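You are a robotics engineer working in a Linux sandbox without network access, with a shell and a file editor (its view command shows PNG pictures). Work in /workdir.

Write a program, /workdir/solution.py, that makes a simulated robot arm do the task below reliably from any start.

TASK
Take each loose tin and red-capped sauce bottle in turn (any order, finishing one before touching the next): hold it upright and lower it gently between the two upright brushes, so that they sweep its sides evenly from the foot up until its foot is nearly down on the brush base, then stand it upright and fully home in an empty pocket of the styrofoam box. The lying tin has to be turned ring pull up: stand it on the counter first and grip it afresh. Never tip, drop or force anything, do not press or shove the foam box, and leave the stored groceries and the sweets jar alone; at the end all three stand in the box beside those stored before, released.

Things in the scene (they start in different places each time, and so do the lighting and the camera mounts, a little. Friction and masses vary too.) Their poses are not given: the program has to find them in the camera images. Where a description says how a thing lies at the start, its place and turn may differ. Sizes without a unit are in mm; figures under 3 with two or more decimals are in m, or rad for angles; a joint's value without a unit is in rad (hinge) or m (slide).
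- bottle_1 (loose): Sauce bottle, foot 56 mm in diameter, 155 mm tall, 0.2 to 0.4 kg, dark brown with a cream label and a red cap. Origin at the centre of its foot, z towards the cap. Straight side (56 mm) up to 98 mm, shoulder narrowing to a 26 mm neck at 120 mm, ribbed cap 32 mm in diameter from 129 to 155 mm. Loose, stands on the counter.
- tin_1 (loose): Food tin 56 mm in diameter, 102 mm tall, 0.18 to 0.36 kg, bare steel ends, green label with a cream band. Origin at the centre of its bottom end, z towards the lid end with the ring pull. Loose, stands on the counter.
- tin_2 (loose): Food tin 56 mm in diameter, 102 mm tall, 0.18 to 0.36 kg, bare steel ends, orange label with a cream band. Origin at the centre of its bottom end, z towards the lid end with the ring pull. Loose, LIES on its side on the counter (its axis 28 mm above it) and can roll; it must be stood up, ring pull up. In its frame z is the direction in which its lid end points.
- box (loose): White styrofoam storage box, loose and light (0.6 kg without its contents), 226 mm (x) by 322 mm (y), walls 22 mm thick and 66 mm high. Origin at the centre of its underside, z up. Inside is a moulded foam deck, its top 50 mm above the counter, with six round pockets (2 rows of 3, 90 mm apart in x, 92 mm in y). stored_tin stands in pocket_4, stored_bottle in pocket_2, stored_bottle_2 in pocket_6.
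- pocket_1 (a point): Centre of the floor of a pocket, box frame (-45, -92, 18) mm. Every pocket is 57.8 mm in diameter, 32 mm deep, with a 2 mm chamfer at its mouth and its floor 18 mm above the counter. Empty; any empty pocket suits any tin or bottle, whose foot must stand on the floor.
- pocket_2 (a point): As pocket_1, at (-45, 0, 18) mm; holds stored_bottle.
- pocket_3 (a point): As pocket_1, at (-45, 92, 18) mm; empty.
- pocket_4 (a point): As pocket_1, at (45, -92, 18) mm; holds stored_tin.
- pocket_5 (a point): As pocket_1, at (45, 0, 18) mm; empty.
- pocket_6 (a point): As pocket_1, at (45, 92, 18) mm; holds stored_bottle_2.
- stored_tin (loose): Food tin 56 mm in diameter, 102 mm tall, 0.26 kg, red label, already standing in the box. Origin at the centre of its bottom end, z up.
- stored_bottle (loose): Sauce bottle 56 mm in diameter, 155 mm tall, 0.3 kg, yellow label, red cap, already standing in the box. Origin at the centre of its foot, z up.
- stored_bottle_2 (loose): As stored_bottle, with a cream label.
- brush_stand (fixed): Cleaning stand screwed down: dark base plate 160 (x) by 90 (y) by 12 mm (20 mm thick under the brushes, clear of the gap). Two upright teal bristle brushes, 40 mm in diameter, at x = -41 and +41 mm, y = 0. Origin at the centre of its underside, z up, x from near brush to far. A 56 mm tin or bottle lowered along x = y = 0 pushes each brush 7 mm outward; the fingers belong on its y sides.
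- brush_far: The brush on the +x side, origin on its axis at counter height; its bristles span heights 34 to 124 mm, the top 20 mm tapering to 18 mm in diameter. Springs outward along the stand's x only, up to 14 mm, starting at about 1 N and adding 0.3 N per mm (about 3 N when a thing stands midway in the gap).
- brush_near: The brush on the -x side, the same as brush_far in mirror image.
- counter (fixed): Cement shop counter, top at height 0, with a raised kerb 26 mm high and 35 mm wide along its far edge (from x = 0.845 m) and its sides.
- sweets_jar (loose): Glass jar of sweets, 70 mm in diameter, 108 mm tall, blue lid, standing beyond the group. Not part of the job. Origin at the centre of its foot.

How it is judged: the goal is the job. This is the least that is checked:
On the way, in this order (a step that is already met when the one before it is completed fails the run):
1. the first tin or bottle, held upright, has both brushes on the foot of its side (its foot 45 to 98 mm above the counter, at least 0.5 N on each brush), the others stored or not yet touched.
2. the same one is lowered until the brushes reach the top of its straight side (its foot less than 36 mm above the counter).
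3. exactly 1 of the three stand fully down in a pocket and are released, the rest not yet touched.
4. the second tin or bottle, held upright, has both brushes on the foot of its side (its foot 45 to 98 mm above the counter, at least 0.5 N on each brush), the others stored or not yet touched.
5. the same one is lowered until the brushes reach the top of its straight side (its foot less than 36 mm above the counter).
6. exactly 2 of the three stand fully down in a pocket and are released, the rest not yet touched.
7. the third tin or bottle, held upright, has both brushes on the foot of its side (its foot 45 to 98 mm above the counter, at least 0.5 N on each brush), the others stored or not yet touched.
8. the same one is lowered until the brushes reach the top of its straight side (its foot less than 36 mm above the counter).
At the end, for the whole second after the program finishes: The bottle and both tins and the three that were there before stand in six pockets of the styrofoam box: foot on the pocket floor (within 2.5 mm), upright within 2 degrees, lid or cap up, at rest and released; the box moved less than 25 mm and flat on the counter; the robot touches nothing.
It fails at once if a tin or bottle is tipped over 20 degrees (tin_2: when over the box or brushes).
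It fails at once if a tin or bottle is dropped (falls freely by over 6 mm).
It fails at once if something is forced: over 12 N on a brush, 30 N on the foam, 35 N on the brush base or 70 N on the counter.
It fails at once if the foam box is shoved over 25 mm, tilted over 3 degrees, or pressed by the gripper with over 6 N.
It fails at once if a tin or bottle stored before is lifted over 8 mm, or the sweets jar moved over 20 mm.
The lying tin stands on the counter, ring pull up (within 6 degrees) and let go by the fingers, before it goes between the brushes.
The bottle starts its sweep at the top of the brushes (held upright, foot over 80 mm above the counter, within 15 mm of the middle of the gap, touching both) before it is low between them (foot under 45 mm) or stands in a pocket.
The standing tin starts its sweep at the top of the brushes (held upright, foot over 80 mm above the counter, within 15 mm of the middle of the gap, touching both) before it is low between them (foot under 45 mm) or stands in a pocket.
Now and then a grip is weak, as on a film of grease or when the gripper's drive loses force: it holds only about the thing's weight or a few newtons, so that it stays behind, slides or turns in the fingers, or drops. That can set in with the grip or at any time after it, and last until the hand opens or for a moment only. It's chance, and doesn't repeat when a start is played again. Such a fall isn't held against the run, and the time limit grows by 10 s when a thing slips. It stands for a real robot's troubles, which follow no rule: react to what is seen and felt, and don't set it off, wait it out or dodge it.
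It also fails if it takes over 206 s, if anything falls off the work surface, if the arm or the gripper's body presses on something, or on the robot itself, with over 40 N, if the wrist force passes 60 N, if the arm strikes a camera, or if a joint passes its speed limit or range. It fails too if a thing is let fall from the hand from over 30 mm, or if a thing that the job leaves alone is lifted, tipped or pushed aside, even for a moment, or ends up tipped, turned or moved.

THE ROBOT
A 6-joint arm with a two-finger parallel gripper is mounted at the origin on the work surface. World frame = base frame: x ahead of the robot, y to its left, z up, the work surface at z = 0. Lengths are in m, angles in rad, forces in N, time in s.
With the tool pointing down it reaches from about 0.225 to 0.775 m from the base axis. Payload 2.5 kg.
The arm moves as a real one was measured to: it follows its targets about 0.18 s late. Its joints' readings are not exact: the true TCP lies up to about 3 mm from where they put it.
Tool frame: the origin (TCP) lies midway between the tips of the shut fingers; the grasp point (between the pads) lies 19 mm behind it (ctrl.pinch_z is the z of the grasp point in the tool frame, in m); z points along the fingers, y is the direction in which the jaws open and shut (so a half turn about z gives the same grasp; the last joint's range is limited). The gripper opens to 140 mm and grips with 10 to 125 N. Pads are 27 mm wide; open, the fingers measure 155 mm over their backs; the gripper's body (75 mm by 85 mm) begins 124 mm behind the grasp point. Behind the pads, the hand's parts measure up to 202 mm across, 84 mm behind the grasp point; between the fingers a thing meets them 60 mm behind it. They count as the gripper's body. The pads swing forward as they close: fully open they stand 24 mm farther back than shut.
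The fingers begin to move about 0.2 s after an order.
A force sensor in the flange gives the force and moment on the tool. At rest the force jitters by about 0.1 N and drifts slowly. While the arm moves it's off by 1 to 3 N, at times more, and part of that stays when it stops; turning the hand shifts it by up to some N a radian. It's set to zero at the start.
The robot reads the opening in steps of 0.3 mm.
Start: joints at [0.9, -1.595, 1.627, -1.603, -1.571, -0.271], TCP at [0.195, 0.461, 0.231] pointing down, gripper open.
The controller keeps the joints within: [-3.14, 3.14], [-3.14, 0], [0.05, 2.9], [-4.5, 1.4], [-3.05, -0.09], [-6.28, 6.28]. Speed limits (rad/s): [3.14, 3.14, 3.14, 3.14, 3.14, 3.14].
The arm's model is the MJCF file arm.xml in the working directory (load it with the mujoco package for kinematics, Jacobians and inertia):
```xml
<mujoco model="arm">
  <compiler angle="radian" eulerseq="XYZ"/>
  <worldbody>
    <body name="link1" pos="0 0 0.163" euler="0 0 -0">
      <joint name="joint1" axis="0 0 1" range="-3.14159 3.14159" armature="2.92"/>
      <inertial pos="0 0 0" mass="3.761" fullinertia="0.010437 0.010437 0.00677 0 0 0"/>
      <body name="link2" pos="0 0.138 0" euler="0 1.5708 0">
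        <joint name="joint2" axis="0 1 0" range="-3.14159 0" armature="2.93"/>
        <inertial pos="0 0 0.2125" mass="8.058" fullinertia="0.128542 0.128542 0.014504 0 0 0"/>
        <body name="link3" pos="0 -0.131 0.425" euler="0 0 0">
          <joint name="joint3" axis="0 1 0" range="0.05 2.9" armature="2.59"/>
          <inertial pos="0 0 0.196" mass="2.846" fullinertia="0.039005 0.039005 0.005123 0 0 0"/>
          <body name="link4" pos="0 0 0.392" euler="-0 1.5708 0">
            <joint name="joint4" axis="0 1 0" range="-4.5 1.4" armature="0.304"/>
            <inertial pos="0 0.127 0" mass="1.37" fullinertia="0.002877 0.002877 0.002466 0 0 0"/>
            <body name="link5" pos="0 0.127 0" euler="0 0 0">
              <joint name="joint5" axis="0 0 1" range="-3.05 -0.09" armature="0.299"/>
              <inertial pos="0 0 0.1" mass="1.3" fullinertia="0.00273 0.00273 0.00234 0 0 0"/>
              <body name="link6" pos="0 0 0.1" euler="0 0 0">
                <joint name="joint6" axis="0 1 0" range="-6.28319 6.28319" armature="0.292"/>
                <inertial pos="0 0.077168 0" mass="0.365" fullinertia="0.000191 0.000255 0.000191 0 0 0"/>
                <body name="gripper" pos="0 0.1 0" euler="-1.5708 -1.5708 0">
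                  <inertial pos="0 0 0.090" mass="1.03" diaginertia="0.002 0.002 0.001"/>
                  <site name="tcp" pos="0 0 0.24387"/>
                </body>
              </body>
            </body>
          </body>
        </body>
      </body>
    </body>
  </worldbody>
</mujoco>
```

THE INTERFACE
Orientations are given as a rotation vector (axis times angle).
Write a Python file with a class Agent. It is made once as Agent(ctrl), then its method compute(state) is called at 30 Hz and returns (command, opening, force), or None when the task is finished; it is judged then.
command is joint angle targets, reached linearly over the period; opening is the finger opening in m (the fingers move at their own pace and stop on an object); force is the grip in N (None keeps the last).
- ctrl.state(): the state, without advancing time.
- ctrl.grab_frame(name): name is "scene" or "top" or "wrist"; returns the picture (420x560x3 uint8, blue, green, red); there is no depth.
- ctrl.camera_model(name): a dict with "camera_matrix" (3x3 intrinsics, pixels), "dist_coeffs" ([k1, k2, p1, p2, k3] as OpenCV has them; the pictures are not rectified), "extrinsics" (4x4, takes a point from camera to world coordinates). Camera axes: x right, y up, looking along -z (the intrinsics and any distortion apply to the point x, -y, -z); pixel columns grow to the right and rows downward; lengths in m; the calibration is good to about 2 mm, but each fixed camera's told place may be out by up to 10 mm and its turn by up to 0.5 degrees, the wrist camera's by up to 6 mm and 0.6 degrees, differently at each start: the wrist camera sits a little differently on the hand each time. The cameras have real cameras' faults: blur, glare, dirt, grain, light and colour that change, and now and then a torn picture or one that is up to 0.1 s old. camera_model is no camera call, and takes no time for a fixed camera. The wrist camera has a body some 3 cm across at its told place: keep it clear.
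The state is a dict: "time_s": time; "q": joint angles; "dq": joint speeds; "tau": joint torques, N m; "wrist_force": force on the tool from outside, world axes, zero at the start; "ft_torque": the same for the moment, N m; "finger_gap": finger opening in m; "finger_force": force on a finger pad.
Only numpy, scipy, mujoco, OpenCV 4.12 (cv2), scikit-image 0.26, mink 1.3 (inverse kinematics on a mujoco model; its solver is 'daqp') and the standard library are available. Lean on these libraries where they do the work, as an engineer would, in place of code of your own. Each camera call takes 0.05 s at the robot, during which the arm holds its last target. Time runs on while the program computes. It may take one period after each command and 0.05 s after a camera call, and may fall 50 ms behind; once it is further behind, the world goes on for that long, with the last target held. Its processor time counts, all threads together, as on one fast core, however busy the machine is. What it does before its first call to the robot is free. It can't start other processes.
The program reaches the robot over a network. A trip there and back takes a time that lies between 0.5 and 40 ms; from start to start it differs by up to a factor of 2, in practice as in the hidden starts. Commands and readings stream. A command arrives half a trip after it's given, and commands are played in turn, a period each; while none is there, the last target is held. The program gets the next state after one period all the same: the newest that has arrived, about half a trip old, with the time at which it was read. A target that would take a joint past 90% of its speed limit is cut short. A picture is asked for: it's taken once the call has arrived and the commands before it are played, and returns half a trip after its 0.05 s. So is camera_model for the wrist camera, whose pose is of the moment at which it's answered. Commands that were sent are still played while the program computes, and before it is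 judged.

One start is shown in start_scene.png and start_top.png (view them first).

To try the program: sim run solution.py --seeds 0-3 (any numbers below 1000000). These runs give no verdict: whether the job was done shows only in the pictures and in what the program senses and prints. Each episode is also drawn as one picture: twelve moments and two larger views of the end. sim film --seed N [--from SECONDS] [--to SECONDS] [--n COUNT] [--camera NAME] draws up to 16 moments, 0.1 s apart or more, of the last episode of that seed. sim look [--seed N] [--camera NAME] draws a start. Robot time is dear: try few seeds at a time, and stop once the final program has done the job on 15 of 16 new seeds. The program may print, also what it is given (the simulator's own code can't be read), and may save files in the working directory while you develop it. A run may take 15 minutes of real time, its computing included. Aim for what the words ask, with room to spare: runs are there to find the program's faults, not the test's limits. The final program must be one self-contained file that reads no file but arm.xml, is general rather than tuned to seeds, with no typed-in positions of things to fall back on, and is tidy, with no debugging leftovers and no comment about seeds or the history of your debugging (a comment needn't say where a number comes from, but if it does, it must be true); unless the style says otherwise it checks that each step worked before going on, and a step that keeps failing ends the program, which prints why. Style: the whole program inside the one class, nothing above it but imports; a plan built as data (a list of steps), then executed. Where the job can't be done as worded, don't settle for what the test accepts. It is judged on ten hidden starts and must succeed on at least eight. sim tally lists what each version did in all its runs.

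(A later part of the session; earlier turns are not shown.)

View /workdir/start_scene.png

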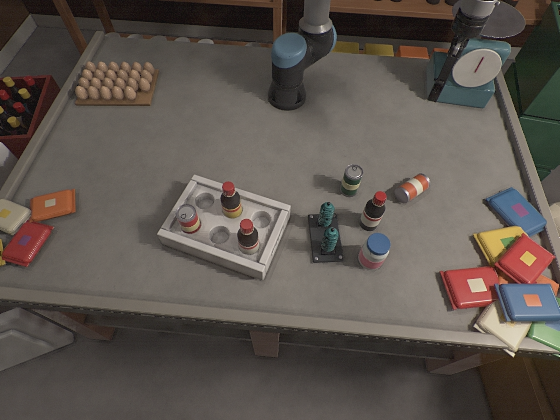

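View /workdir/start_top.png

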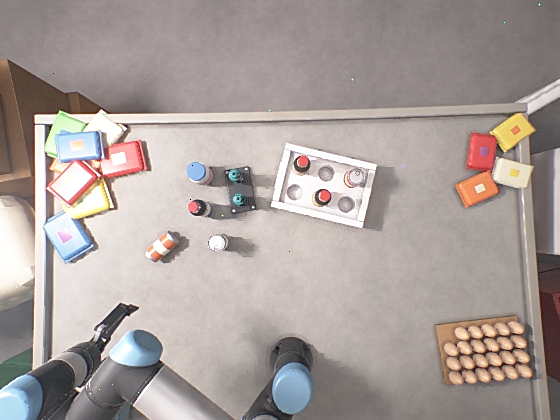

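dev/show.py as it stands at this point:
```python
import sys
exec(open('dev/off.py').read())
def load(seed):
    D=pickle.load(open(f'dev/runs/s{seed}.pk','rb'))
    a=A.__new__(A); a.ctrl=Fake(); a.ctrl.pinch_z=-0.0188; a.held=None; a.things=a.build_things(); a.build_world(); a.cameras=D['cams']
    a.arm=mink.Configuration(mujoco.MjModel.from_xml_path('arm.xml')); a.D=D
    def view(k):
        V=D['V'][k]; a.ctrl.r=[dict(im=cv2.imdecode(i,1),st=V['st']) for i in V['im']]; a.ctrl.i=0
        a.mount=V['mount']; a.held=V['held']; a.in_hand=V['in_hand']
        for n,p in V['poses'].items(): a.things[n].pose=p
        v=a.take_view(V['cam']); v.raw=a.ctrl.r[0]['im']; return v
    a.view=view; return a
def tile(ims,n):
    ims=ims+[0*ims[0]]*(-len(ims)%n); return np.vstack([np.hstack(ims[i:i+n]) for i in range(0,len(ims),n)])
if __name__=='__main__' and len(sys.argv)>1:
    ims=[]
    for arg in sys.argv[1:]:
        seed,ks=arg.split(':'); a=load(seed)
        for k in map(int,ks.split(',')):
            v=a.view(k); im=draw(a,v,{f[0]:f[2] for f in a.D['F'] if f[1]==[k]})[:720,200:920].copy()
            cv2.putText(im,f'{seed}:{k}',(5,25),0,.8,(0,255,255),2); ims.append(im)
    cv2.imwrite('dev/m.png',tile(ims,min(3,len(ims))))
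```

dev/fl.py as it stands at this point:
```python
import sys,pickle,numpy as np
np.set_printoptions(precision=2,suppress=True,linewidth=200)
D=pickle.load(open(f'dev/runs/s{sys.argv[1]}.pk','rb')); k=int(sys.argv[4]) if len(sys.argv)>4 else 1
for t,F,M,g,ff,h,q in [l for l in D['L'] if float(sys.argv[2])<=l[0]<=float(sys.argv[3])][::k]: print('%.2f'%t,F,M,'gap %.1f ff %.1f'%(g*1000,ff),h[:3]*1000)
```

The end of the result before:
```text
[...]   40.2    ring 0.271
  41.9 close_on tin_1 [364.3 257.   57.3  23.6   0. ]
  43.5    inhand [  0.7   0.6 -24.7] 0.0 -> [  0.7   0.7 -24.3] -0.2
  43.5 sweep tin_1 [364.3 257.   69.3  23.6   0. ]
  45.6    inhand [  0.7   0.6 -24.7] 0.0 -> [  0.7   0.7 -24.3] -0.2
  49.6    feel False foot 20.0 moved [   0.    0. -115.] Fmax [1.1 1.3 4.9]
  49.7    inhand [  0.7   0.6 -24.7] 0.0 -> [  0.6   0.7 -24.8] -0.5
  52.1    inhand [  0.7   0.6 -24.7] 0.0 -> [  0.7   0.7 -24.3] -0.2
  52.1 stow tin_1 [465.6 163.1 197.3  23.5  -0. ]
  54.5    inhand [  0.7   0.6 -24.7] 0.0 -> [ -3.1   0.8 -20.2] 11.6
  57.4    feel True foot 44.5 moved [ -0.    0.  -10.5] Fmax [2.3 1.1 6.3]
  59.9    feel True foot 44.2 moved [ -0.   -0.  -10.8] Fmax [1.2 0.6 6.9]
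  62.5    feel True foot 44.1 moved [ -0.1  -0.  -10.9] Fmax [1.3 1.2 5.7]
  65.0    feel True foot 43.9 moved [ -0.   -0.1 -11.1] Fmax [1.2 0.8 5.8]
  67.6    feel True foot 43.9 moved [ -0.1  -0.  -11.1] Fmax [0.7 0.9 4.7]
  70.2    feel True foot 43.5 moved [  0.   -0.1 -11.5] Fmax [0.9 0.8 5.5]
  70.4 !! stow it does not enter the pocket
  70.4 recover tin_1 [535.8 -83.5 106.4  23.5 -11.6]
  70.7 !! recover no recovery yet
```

```bash
cd /workdir; grep -A12 "stow tin_1" dev/runs/s0.txt | head -8; python dev/show.py 0:16,17,19,20,21,22; python dev/fl.py 0 52 58 4
```

View /workdir/dev/m.png

```text
  52.1 stow tin_1 [465.6 163.1 197.3  23.5  -0. ]
  54.5    fit tin_1 [22] [533.9 -88.3  69. ] yaw -0.2 share 0.74 col 0.08
  54.5    fit tin_1 [22] [515.  -96.5  66.9] yaw 3.4 share 0.96 col 0.07
  54.5    inhand [  0.7   0.6 -24.7] 0.0 -> [ -3.1   0.8 -20.2] 11.6
  54.5    fit box [22] [ 558.1 -186.2    0. ] yaw -13.1 share 0.61 col 0.46
  57.4    feel True foot 44.5 moved [ -0.    0.  -10.5] Fmax [2.3 1.1 6.3]
  59.9    feel True foot 44.2 moved [ -0.   -0.  -10.8] Fmax [1.2 0.6 6.9]
  62.5    feel True foot 44.1 moved [ -0.1  -0.  -10.9] Fmax [1.3 1.2 5.7]
52.00 [ 3.45 -2.1  -2.84] [-0.07 -0.1  -0.04] gap 54.0 ff 60.1 [465.61 163.13 197.3 ]
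52.30 [ 3.04 -2.6  -3.45] [-0.09 -0.1  -0.03] gap 54.0 ff 60.1 [465.69 162.82 197.3 ]
52.43 [ 2.75 -1.89 -3.26] [-0.04 -0.09 -0.01] gap 54.0 ff 60.1 [467.74 155.17 197.3 ]
52.57 [ 2.99 -1.11 -2.48] [ 0.11 -0.05 -0.02] gap 54.0 ff 60.1 [473.97 131.93 197.3 ]
52.70 [ 2.7   0.28 -2.93] [ 0.19 -0.03 -0.02] gap 54.0 ff 60.1 [484.42  92.94 197.3 ]
52.83 [ 3.97 -1.02 -2.86] [ 0.15 -0.05 -0.04] gap 54.0 ff 60.1 [497.56  43.93 197.3 ]
52.97 [ 2.39 -1.42 -2.07] [ 0.06 -0.1  -0.04] gap 54.0 ff 60.1 [511.01  -6.26 197.3 ]
53.10 [ 2.67 -1.58 -1.77] [-0.1  -0.13 -0.03] gap 54.0 ff 60.1 [522.32 -48.47 197.3 ]
53.23 [ 3.96 -3.26 -3.69] [-0.22 -0.16 -0.02] gap 54.0 ff 60.1 [529.68 -75.92 197.3 ]
53.37 [ 2.77 -2.48 -3.19] [-0.32 -0.15 -0.01] gap 54.0 ff 60.1 [532.66 -87.04 196.71]
53.50 [ 2.39 -3.36 -2.6 ] [-0.28 -0.17 -0.01] gap 54.0 ff 60.1 [532.95 -88.11 185.05]
53.63 [ 3.46 -1.71 -0.65] [-0.17 -0.12 -0.03] gap 54.0 ff 60.1 [532.95 -88.11 159.85]
53.77 [ 2.76 -1.66 -1.81] [-0.08 -0.09 -0.01] gap 54.0 ff 60.1 [532.95 -88.11 136.22]
53.90 [ 2.97 -1.95 -2.89] [-0.08 -0.11 -0.03] gap 54.0 ff 60.1 [532.95 -88.11 127.45]
54.03 [ 3.05 -1.47 -2.62] [-0.06 -0.11 -0.04] gap 54.0 ff 60.1 [532.95 -88.11 127.3 ]
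54.17 [ 2.89 -2.61 -2.4 ] [-0.08 -0.09 -0.03] gap 54.0 ff 60.1 [532.95 -88.11 127.3 ]
54.30 [ 3.38 -1.83 -2.07] [-0.08 -0.1  -0.03] gap 54.0 ff 60.1 [532.95 -88.11 127.3 ]
54.43 [ 3.11 -1.29 -1.79] [-0.04 -0.13 -0.03] gap 54.0 ff 60.1 [532.95 -88.11 127.3 ]
54.79 [ 3.29 -1.82 -2.15] [-0.06 -0.11 -0.02] gap 54.0 ff 60.1 [533.83 -87.57 126.32]
54.92 [ 3.42 -1.46 -2.42] [-0.04 -0.11 -0.03] gap 54.0 ff 60.1 [537.21 -85.49 122.57]
55.06 [ 2.14 -2.02 -2.51] [-0.12 -0.   -0.06] gap 54.0 ff 60.0 [540.58 -83.41 118.83]
55.19 [ 3.   -1.8  -1.62] [-0.23  0.27 -0.06] gap 54.0 ff 60.0 [541.45 -82.87 117.86]
55.33 [ 2.86 -2.61 -1.28] [-0.29  0.4  -0.04] gap 54.0 ff 60.0 [541.45 -82.87 117.86]
55.46 [ 3.29 -1.9  -1.25] [-0.29  0.4  -0.05] gap 54.0 ff 60.0 [541.45 -82.87 117.86]
55.59 [ 3.31 -2.3  -1.37] [-0.28  0.42 -0.06] gap 54.0 ff 60.0 [541.45 -82.87 117.86]
55.73 [ 3.34 -2.44 -1.22] [-0.28  0.43 -0.05] gap 54.0 ff 60.0 [541.45 -82.87 117.86]
55.86 [ 3.2  -2.42 -1.25] [-0.28  0.41 -0.05] gap 54.0 ff 60.0 [541.45 -82.87 117.86]
55.99 [ 3.25 -2.06 -0.83] [-0.3   0.41 -0.04] gap 54.0 ff 60.0 [541.45 -82.87 116.8 ]
56.12 [ 3.1  -2.18 -1.36] [-0.3   0.43 -0.06] gap 54.0 ff 60.0 [541.45 -82.87 115.73]
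56.26 [ 3.3  -2.32 -1.45] [-0.29  0.43 -0.04] gap 54.0 ff 60.0 [541.45 -82.87 114.66]
56.39 [ 3.43 -1.96 -1.32] [-0.3   0.44 -0.06] gap 54.0 ff 60.0 [541.45 -82.87 113.6 ]
56.52 [ 3.56 -2.45 -1.16] [-0.27  0.42 -0.06] gap 54.0 ff 60.0 [541.45 -82.87 112.53]
56.66 [ 3.37 -1.91 -1.38] [-0.28  0.43 -0.05] gap 54.0 ff 60.0 [541.45 -82.87 111.46]
56.79 [ 3.08 -1.94 -1.01] [-0.31  0.42 -0.04] gap 54.0 ff 60.0 [541.45 -82.87 110.4 ]
56.92 [ 3.17 -1.85 -1.06] [-0.28  0.41 -0.06] gap 54.0 ff 60.0 [541.45 -82.87 109.33]
57.06 [ 2.92 -1.58 -0.57] [-0.27  0.42 -0.06] gap 54.0 ff 60.0 [541.45 -82.87 108.26]
57.19 [ 3.06 -1.78 -1.13] [-0.28  0.41 -0.05] gap 54.0 ff 60.0 [541.45 -82.87 107.2 ]
57.33 [ 2.56 -1.96  1.38] [-0.18  0.44 -0.03] gap 54.0 ff 60.1 [541.45 -82.87 106.13]
57.46 [-0.21 -0.72  9.2 ] [0.37 0.99 0.08] gap 54.0 ff 60.8 [541.43 -82.85 107.35]
57.59 [ 1.28 -1.3   4.56] [0.03 0.74 0.01] gap 54.0 ff 60.8 [541.42 -82.85 107.44]
57.73 [ 2.21 -1.71  1.82] [-0.15  0.54 -0.04] gap 54.0 ff 60.6 [540.91 -82.54 112.68]
57.86 [ 3.35 -2.3  -1.82] [-0.29  0.45 -0.06] gap 54.0 ff 60.2 [540.41 -82.24 117.79]
57.99 [ 3.3  -1.41 -1.48] [-0.27  0.41 -0.06] gap 54.0 ff 60.2 [540.4  -82.24 117.86]
```

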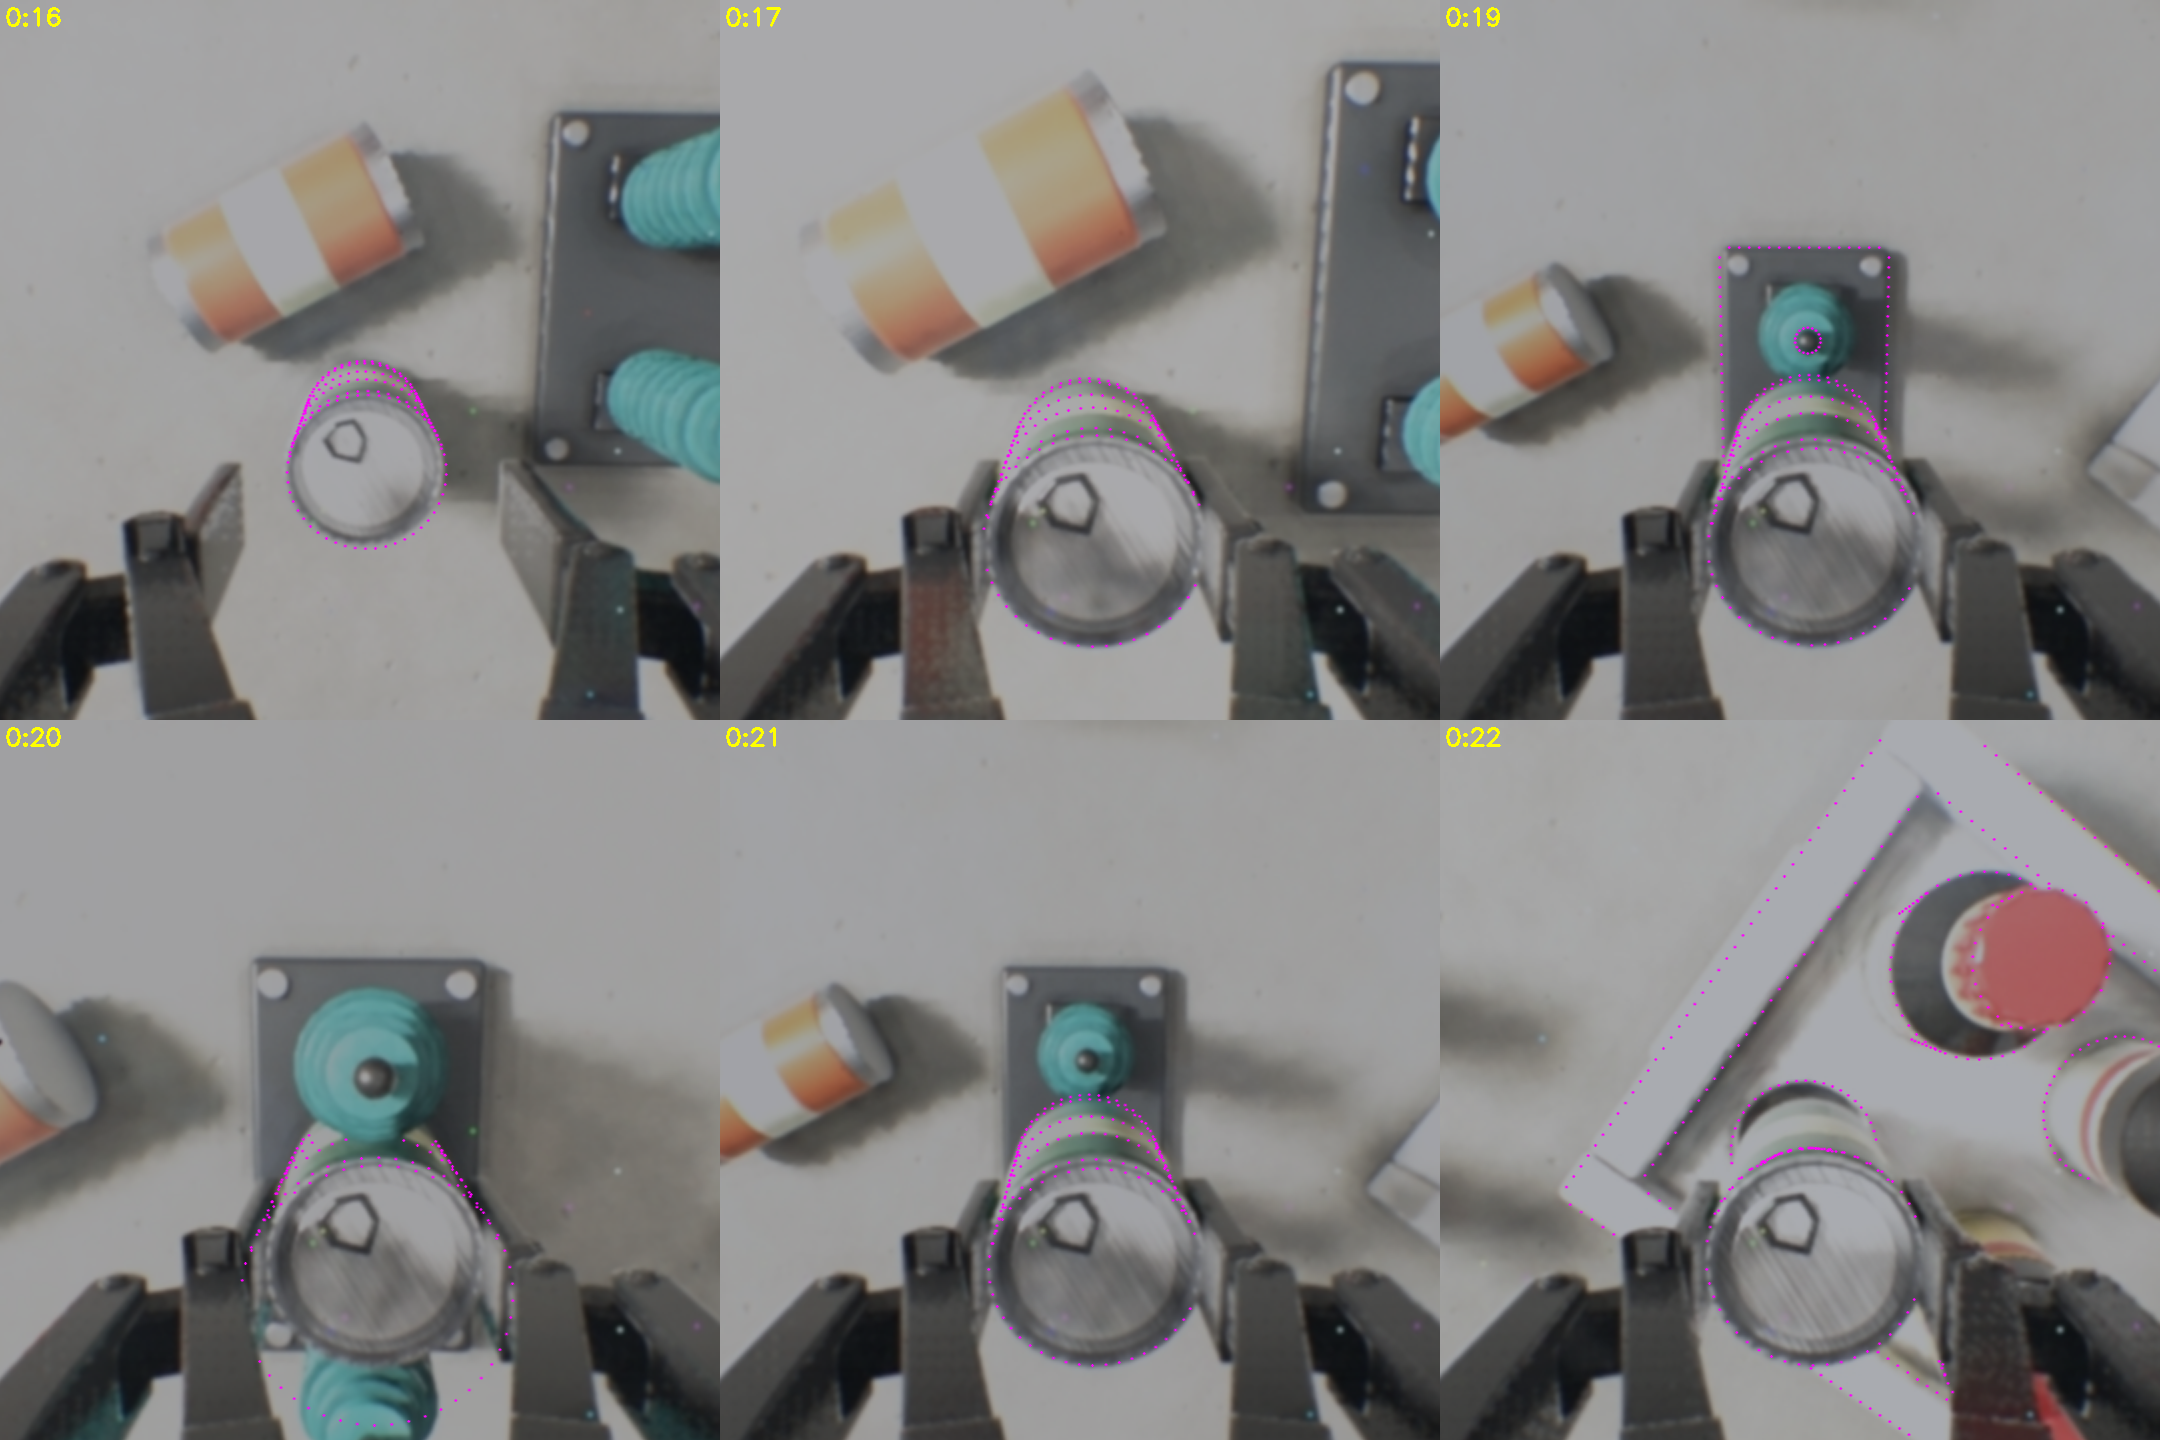

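```bash
cd /workdir; cat > dev/t4.py <<'E'
import sys; sys.argv=['x']
exec(open('dev/show.py').read())
a=load(0); ims=[]
for k in (16,17,18,19):
    v=a.view(k); p=[f[2] for f in a.D['F'] if f[1]==[k] and f[0]=='tin_1'][0]
    an=np.linspace(0,2*np.pi,180); r=np.arange(18,31,.25)/1000
    P=np.stack([r[None]*np.cos(an)[:,None],r[None]*np.sin(an)[:,None],np.full((180,len(r)),.102)],-1)
    g=a.sample(v.picture,a.project(v,a.carry_points(p,P))).mean(2)
    d=abs(np.gradient(g,axis=1)).mean(0); print(k,[(round(r[i]*1000,2),round(float(d[i]),3)) for i in range(1,len(r)-1) if d[i]>d[i-1] and d[i]>d[i+1]])
# lying tin profile
a=make(9); rough(a,False); v=a.wv[0]; p=a.measure('tin_2',v,a.things['tin_2'].pose,.025,.12)
z=np.arange(-5,108,.5)/1000; P=np.array([[-.028,y,zz] for y in (-.003,0,.003) for zz in z]).reshape(3,-1,3)
g=a.sample(v.picture,a.project(v,a.carry_points(p,P))).mean(0); d=np.linalg.norm(np.gradient(g,axis=0),axis=1)
print([(round(z[i]*1000,1),round(float(d[i]),2)) for i in range(1,len(z)-1) if d[i]>d[i-1] and d[i]>d[i+1] and d[i]>.03])
y=np.arange(-34,34,.25)/1000; P=np.array([[0,yy,zz] for zz in (.02,.03,.075,.085) for yy in y]).reshape(4,-1,3)
g=a.sample(v.picture,a.project(v,a.carry_points(p,P))).mean(0); d=np.linalg.norm(np.gradient(g,axis=0),axis=1)
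print([(round(y[i]*1000,1),round(float(d[i]),2)) for i in range(1,len(y)-1) if d[i]>d[i-1] and d[i]>d[i+1] and d[i]>.03])
a=load(0); ims=[cv2.resize(a.view(k).raw[150:330,190:370],None,fx=4,fy=4,interpolation=cv2.INTER_CUBIC) for k in (8,9,11,17,19)]
cv2.imwrite('dev/m.png',tile(ims,3))
E
python dev/t4.py
```

View /workdir/dev/m.png

```text
16 [(np.float64(19.5), 0.014), (np.float64(24.25), 0.016), (np.float64(26.5), 0.021), (np.float64(27.75), 0.024)]
17 [(np.float64(20.75), 0.024), (np.float64(25.25), 0.02), (np.float64(26.5), 0.028), (np.float64(28.0), 0.053)]
18 [(np.float64(21.0), 0.024), (np.float64(25.0), 0.02), (np.float64(26.5), 0.027), (np.float64(28.0), 0.053)]
19 [(np.float64(21.0), 0.023), (np.float64(25.25), 0.021), (np.float64(26.5), 0.029), (np.float64(28.0), 0.049)]
[(np.float64(9.0), 0.06), (np.float64(36.0), 0.15), (np.float64(62.5), 0.17), (np.float64(93.0), 0.06), (np.float64(101.5), 0.1)]
[(np.float64(28.0), 0.03), (np.float64(28.8), 0.03)]
```

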